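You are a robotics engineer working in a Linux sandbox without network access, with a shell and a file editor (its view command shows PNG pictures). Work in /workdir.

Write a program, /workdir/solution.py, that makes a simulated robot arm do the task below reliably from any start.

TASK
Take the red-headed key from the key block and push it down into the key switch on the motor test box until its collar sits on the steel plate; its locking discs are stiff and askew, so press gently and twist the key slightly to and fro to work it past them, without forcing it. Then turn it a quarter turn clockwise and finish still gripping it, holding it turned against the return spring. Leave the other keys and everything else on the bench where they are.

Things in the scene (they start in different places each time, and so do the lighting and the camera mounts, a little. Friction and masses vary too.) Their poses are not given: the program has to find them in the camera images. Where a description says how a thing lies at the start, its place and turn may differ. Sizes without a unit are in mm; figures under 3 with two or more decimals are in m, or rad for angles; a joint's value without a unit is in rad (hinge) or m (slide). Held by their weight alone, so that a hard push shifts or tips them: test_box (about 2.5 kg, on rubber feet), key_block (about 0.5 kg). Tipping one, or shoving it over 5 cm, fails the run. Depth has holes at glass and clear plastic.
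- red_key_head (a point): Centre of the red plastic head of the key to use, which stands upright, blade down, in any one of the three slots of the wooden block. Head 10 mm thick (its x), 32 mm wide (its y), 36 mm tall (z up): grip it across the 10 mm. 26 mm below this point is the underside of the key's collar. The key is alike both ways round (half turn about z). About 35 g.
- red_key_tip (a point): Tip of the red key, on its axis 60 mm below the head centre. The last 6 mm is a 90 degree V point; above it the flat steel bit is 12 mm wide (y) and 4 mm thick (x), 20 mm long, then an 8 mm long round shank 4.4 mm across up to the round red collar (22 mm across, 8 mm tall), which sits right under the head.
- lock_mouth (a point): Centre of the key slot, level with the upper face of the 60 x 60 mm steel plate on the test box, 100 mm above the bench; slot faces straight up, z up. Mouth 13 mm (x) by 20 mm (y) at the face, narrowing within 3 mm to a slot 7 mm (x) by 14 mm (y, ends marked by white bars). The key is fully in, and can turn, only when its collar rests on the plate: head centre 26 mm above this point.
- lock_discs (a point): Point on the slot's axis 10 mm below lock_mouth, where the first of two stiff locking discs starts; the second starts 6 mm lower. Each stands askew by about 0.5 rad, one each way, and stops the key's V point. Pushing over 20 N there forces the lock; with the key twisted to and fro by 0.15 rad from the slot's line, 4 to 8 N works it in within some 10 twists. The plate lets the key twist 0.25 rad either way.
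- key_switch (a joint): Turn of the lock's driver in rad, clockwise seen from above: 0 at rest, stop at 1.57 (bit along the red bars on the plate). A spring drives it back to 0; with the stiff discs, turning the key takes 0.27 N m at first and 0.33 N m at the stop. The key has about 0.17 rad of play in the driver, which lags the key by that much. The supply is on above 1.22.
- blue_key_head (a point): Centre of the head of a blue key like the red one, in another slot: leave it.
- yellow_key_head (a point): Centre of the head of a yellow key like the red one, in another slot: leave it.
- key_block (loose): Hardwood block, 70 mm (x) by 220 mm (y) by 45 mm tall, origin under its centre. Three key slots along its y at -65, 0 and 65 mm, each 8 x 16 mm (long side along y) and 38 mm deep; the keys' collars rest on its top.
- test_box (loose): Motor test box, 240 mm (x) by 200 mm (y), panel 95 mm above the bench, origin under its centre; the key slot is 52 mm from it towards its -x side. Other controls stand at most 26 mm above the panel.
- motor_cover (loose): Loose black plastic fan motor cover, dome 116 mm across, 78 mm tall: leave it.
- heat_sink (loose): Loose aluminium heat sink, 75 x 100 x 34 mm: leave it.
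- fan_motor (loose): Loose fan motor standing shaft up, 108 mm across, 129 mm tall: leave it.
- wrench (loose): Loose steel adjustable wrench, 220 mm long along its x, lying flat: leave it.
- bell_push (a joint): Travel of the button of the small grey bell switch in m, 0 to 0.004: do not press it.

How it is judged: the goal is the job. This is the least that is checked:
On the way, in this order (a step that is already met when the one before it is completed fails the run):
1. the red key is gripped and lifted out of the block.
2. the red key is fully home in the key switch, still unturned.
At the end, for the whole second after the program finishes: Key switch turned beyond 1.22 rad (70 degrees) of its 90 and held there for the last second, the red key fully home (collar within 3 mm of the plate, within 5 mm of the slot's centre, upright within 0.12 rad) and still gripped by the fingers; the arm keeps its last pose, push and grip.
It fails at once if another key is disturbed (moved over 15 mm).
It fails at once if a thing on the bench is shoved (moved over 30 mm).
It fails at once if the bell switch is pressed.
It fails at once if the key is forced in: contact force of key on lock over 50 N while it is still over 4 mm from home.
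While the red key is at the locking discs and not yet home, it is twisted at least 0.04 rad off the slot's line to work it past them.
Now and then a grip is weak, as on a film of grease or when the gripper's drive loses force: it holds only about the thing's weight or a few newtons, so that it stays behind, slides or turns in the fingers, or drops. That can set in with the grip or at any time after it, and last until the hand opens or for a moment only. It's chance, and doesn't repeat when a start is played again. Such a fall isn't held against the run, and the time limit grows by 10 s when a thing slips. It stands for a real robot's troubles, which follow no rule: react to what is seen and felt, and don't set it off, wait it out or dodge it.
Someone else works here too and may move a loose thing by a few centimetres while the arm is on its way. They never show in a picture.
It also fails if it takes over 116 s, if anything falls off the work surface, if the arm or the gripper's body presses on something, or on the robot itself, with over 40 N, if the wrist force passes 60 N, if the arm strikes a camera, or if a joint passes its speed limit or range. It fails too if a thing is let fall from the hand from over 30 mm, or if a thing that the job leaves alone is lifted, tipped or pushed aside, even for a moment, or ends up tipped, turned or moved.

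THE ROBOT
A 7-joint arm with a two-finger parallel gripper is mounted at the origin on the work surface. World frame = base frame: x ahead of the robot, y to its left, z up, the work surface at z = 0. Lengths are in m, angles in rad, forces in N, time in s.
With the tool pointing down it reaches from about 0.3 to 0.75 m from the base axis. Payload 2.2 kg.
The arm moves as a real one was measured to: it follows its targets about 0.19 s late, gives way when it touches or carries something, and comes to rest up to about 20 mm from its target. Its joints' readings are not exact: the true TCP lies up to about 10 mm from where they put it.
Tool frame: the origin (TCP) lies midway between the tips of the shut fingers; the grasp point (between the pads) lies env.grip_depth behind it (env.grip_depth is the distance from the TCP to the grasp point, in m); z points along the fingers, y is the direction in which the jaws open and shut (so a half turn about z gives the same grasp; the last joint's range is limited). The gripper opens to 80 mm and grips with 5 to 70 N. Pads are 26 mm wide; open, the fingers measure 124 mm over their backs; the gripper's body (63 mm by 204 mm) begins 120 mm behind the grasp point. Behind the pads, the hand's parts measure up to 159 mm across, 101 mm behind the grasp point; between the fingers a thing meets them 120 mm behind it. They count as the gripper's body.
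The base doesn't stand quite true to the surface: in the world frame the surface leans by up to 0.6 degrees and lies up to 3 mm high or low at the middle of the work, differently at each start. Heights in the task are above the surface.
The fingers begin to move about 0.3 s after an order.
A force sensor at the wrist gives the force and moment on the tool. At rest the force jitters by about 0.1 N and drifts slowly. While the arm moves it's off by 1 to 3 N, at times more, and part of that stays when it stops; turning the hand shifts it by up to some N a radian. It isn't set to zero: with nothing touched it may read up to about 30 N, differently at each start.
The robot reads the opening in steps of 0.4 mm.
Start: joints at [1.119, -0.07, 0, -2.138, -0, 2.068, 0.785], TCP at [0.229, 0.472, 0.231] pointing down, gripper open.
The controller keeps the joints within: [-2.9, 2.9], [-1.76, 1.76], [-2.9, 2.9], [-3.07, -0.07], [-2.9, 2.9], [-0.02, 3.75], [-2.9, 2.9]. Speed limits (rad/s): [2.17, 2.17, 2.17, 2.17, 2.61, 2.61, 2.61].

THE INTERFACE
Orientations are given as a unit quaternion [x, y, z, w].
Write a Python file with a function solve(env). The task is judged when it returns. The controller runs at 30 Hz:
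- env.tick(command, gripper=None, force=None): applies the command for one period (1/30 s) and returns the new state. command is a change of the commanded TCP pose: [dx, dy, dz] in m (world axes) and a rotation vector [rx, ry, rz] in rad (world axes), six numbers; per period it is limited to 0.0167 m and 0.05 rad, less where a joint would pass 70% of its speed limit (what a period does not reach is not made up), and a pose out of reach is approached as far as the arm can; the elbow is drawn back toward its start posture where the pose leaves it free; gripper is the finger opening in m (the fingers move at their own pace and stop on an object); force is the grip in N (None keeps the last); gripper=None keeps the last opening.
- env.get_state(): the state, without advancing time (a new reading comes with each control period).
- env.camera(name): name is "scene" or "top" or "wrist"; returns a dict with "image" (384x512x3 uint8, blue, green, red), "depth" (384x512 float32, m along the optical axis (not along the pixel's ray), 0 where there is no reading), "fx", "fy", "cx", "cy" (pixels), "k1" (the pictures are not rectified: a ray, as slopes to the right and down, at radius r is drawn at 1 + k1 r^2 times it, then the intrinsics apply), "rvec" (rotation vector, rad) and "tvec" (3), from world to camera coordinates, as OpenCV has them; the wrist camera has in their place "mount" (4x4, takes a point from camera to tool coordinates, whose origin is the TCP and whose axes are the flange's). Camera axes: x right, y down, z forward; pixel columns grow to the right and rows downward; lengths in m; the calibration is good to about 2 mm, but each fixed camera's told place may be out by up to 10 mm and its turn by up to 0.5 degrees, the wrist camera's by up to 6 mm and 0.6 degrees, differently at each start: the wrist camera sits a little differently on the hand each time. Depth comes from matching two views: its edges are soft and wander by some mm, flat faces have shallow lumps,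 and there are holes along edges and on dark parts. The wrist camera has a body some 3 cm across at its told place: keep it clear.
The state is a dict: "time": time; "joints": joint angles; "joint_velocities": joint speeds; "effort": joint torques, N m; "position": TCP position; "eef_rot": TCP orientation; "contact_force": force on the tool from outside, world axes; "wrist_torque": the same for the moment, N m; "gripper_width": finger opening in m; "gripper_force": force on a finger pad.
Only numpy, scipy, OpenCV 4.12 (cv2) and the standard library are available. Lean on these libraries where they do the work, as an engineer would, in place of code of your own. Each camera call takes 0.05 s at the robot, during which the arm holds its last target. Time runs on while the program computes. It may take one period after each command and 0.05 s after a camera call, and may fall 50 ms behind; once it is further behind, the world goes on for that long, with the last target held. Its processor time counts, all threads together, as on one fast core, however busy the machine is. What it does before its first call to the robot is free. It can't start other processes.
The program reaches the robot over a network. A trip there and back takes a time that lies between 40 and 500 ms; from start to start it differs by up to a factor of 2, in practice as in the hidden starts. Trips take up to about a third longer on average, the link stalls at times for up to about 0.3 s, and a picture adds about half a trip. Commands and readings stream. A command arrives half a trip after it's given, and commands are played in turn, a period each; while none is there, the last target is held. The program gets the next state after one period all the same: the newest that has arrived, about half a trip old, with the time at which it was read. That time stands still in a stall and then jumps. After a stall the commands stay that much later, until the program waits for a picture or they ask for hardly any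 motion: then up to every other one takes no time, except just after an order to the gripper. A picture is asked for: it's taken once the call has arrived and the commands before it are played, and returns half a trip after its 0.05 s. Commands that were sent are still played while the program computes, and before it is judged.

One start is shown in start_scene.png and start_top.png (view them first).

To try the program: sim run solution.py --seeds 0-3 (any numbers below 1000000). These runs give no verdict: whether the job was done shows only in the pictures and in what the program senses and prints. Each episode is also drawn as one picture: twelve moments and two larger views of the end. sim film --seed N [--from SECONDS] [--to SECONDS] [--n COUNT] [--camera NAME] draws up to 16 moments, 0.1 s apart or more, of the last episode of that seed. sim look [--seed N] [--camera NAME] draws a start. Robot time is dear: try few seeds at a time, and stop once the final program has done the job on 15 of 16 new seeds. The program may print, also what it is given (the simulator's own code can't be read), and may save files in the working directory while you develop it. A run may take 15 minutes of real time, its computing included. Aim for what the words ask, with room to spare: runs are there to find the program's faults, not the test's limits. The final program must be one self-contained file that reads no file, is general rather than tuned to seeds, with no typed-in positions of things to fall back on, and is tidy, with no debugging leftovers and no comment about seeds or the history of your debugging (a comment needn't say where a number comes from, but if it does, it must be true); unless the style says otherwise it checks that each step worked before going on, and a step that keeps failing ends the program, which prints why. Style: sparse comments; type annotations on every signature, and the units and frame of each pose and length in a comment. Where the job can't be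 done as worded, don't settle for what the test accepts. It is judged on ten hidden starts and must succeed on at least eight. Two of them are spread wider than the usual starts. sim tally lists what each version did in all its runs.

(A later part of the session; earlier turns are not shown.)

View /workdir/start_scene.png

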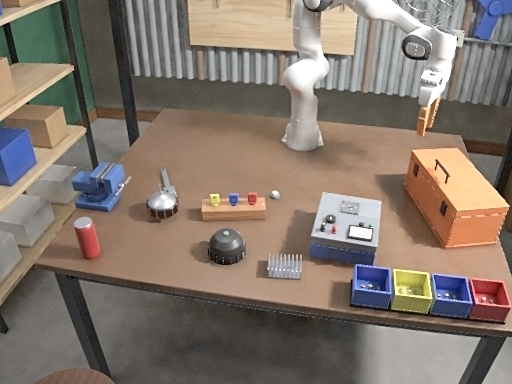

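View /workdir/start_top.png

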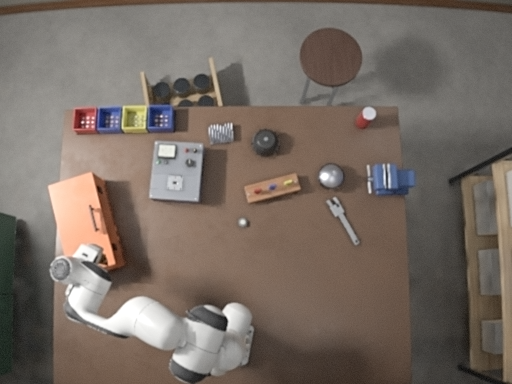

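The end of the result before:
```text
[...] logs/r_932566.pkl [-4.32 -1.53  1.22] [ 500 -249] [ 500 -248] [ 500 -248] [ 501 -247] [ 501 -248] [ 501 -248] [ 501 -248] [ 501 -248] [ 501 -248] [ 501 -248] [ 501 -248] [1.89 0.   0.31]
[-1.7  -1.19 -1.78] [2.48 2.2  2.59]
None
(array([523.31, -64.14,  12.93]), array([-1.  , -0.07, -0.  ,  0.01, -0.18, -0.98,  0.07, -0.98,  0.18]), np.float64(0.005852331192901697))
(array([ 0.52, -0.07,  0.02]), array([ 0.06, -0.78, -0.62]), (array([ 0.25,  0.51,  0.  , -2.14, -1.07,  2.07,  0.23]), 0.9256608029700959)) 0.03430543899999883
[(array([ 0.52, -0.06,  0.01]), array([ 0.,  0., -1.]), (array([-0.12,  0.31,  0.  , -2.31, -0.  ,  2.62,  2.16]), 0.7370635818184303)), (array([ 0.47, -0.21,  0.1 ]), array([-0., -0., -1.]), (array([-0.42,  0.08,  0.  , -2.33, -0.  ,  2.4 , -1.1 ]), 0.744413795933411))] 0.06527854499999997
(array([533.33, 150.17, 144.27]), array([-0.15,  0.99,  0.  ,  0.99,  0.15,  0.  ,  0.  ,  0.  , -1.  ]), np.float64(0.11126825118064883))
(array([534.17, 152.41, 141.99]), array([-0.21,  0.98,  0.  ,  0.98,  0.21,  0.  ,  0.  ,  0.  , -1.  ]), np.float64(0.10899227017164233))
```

```bash
cd /workdir; cat > inj.txt <<'E'
def _c(j):
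    mode=_MODES[min(_MODES,key=lambda k:abs(k-j.stand.p[1]*1e3))]
    return {'mid':j.tip()[2]<-.03 and np.linalg.norm((j.arm.pose.p-j.stand.p)[:2])>.03,'box':abs(j.tip()[0])<.03 and j.tip()[2]<-.04,'block':j.arm.pose.p[2]>.11}[mode]
_FAULTS+=[(_c,15)]
for _n in('pick_up','grip_in_lock','plan_shunt'): _tstep(_n)
_td=Arm.touch_down
def _t(s,g): _td(s,g); print('touch',g.r.apply(UP).round(2),(s.error(g)*1e3).round(1),s.wrench().round(1)[:3],s.states[-1]['joints'].round(2))
Arm.touch_down=_t
E
(cat solution.py wrap.txt inj.txt; echo "_MODES={166:'mid',-218:'box',358:'block'}") > dev.py; for s in 4 6 9; do sim run dev.py --seeds $s; done
```

```text
seed 4: ran (37.42 s, 0.79 s of it while the program computed)
  peaks (forces smoothed over 0.04 s; joint_speed as a share of its limit): {'wrist_N': 1.75, 'joint_speed': 0.39}
  printed:
    0.9    spot_key [570. 163.  71.] yaw 1.571 pitch 0.000
    1.3    spot_lock [ 464.4 -263.2  100. ] yaw 1.440 pitch 0.000
    5.9    find_standing_key [581.7 165.1  75.3] yaw 1.615 pitch 0.000
    7.6    find_standing_key [580.9 165.8  75.3] yaw 1.600 pitch 0.000
    13.1    find_held_key [ -2.2   0.  -13.7] yaw 0.000 pitch 0.015
    13.1 take_key | tip [444.4  64.3  71.1] turn -0.17 F [-0.05 -0.22 -0.25  0.03] w 7.8 f 60
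    14.9 INJECT 15
    17.3    find_held_key [ -3.7   0.  -36. ] yaw 0.000 pitch 0.019
    17.3 enter_lock | tip [-19.3  -0.2 -64.1] turn 0.02 F [ 0.12 -0.1  -0.04  0.01] w 0.4 f 0
    17.3 enter_lock: the key is not seen in the fingers
    20.0    find_standing_key None
    20.0    find_standing_key None
    20.0    find_lying_key None
    22.6    find_standing_key None
    22.6    find_standing_key None
    22.6    find_lying_key None
    25.8    find_standing_key None
    25.8    find_standing_key None
    25.8    find_lying_key None
    30.4    find_standing_key None
    30.4    find_standing_key None
    30.4    find_lying_key None
    36.0    find_standing_key None
    36.0    find_standing_key None
    36.0    find_lying_key None
    36.0 fetch_key | tip [ 563.9  -79.5 -134. ] turn -0.14 F [ 0.26 -0.21 -0.07  0.02] w 46.1 f 0
    36.0 Stopped: a search of the bench with the wrist camera found nothing
    logs/r_017585.pkl END dF [ 0.  -0.3 -0.1] dT [-0.06 -0.07  0.03] w 0.046127999999999995 0.0
seed 4 drawn, picture: /workdir/pics/film_26_4.png
1 run
seed 6: ran (28.02 s, 0.79 s of it while the program computed)
  peaks (forces smoothed over 0.04 s; joint_speed as a share of its limit): {'wrist_N': 2.35, 'joint_speed': 0.32}
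  printed:
    1.2    spot_key [ 484.8 -225.2   71. ] yaw 1.309 pitch 0.000
    1.6    spot_lock [578.4 239.2 100. ] yaw 1.702 pitch 0.000
    7.4    find_standing_key [ 486.5 -219.    74.5] yaw 1.326 pitch 0.000
    9.4    find_standing_key [ 486.3 -217.8   74.8] yaw 1.333 pitch 0.000
    15.0    find_held_key [ -2.1   0.  -12. ] yaw 0.000 pitch -0.015
    15.0 take_key | tip [-444.7 -145.2   73.9] turn 0.37 F [-0.92  0.36 -0.37  0.11] w 7.1 f 60
    18.3 INJECT 15
    19.6    find_held_key None
    19.6 enter_lock | tip [-19.7  -0.9 -64.1] turn -0.00 F [-0.6  -0.1  -0.25  0.26] w 8.6 f 0
    19.6 enter_lock: the key is not seen in the fingers
    21.3    find_held_key [ -3.4   0.  -35.2] yaw 0.000 pitch 0.055
    21.3 enter_lock | tip [-22.8   0.2 -60.5] turn -0.00 F [-0.53 -0.08  0.13  0.26] w 0.4 f 0
    21.3 enter_lock: the key is not seen in the fingers
    24.4    find_standing_key None
    24.4    find_standing_key None
    24.4    find_lying_key [428.6 113.2  11.6] yaw 1.893 pitch -0.935
    26.5    find_lying_key [428.  113.4  12. ] yaw 1.893 pitch -0.940
    26.6 plan_shunt | tip [-161.3 -179.5  -72.8] turn 0.15 F [-0.52 -0.04  0.03  0.19] w 46.1 f 0
    26.6 pick_up | tip [-161.3 -179.5  -72.8] turn 0.15 F [-0.52 -0.04  0.03  0.19] w 46.1 f 0
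    26.6 fetch_key | tip [-161.3 -179.5  -72.8] turn 0.15 F [-0.52 -0.04  0.03  0.19] w 46.1 f 0
    26.6 Stopped: the key has fallen where the hand cannot get at it
    logs/r_289025.pkl END dF [-0.5 -0.1 -0.2] dT [-0.07 -0.07  0.18] w 0.046127999999999995 0.0
seed 6 drawn, picture: /workdir/pics/film_27_6.png
1 run
seed 9: ran (70.87 s, 0.78 s of it while the program computed)
  peaks (forces smoothed over 0.04 s; joint_speed as a share of its limit): {'wrist_N': 9.43, 'joint_speed': 0.56}; upsets: ['test_box was moved 22 mm at 51.0 s']
  printed:
    0.9    spot_key [618.7 369.8  71. ] yaw 1.374 pitch 0.000
    1.2    spot_lock [ 490.8 -280.7  100. ] yaw 1.898 pitch 0.000
    5.5    find_standing_key [614.  358.2  70.3] yaw 1.361 pitch 0.000
    7.0    find_standing_key [612.8 358.7  70.5] yaw 1.422 pitch 0.000
    12.5    find_held_key [ -1.5   0.  -14.4] yaw 0.000 pitch -0.012
    12.5 take_key | tip [565.6 326.5  76. ] turn 0.49 F [-0.77 -0.5  -0.89 -0.03] w 7.8 f 60
    13.3 INJECT 15
    17.4    find_held_key [ -3.6   0.  -36. ] yaw 0.000 pitch 0.019
    17.4 enter_lock | tip [-21.2  -1.9 -64.1] turn -0.01 F [-0.19 -0.29 -0.51 -0.09] w 0.4 f 0
    17.4 enter_lock: the key is not seen in the fingers
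    20.0    find_standing_key None
    20.0    find_standing_key None
    20.0    find_lying_key None
    22.7    find_standing_key None
    22.7    find_standing_key None
    22.7    find_lying_key None
    25.4    find_standing_key None
    25.4    find_standing_key None
    25.4    find_lying_key None
    30.1    find_standing_key None
    30.1    find_standing_key None
    30.1    find_lying_key None
    35.1    find_standing_key None
    35.1    find_standing_key [620.2 355.3  70.8] yaw 1.363 pitch 0.000
    35.1 fetch_key | tip [ 536.2  184.7 -132.7] turn 0.32 F [-0.01  0.04 -0.65 -0.05] w 46.1 f 0
    38.2    find_standing_key [617.6 359.1  70.2] yaw 1.389 pitch 0.000
    40.0    find_standing_key [616.1 360.4  70.4] yaw 1.395 pitch 0.000
    45.5    find_held_key [ -1.7   0.  -13.9] yaw 0.000 pitch 0.003
    45.5 take_key | tip [566.6 334.2  76.4] turn 0.51 F [-0.87 -0.73 -0.68 -0.03] w 7.8 f 60
    50.3    find_held_key [ -1.8   0.  -13.9] yaw 0.000 pitch 0.002
    50.3    find_lock [ 480.5 -287.8  102.5] yaw 1.844 pitch 0.000
    52.0    find_held_key [ -1.8   0.  -14. ] yaw 0.000 pitch -0.001
    52.0    find_lock [ 462.4 -297.5  102.8] yaw 1.844 pitch 0.000
    53.6    find_held_key [ -1.9   0.  -14. ] yaw 0.000 pitch 0.010
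    53.6    find_lock [ 461.7 -297.6  102.5] yaw 1.836 pitch 0.000
    57.4 enter_lock | tip [-0.2  1.4 14.8] turn -0.00 F [0.06 0.1  2.03 0.01] w 7.8 f 60
    63.7    find_held_key [ -2.    0.  -14.1] yaw 0.000 pitch -0.016
    63.7 work_home | tip [-1.3  1.8 33.7] turn -0.01 F [ 1.93 -0.01  6.29  0.  ] w 7.8 f 60
    69.4    find_held_key [ -2.    0.  -14.2] yaw 0.000 pitch -0.017
    69.4 The key is home and held turned 1.97 rad against about 0.29 N m.
    69.4 turn_key | tip [ 0.2  0.2 33.7] turn 1.97 F [ 0.48 -1.6   5.07  0.52] w 7.8 f 60
    logs/r_405551.pkl END dF [ 0.6 -1.5  4.1] dT [-0.52 -0.11  0.44] w 0.0078119999999999995 60.06741374731064
seed 9 drawn, picture: /workdir/pics/film_28_9.png
1 run
```

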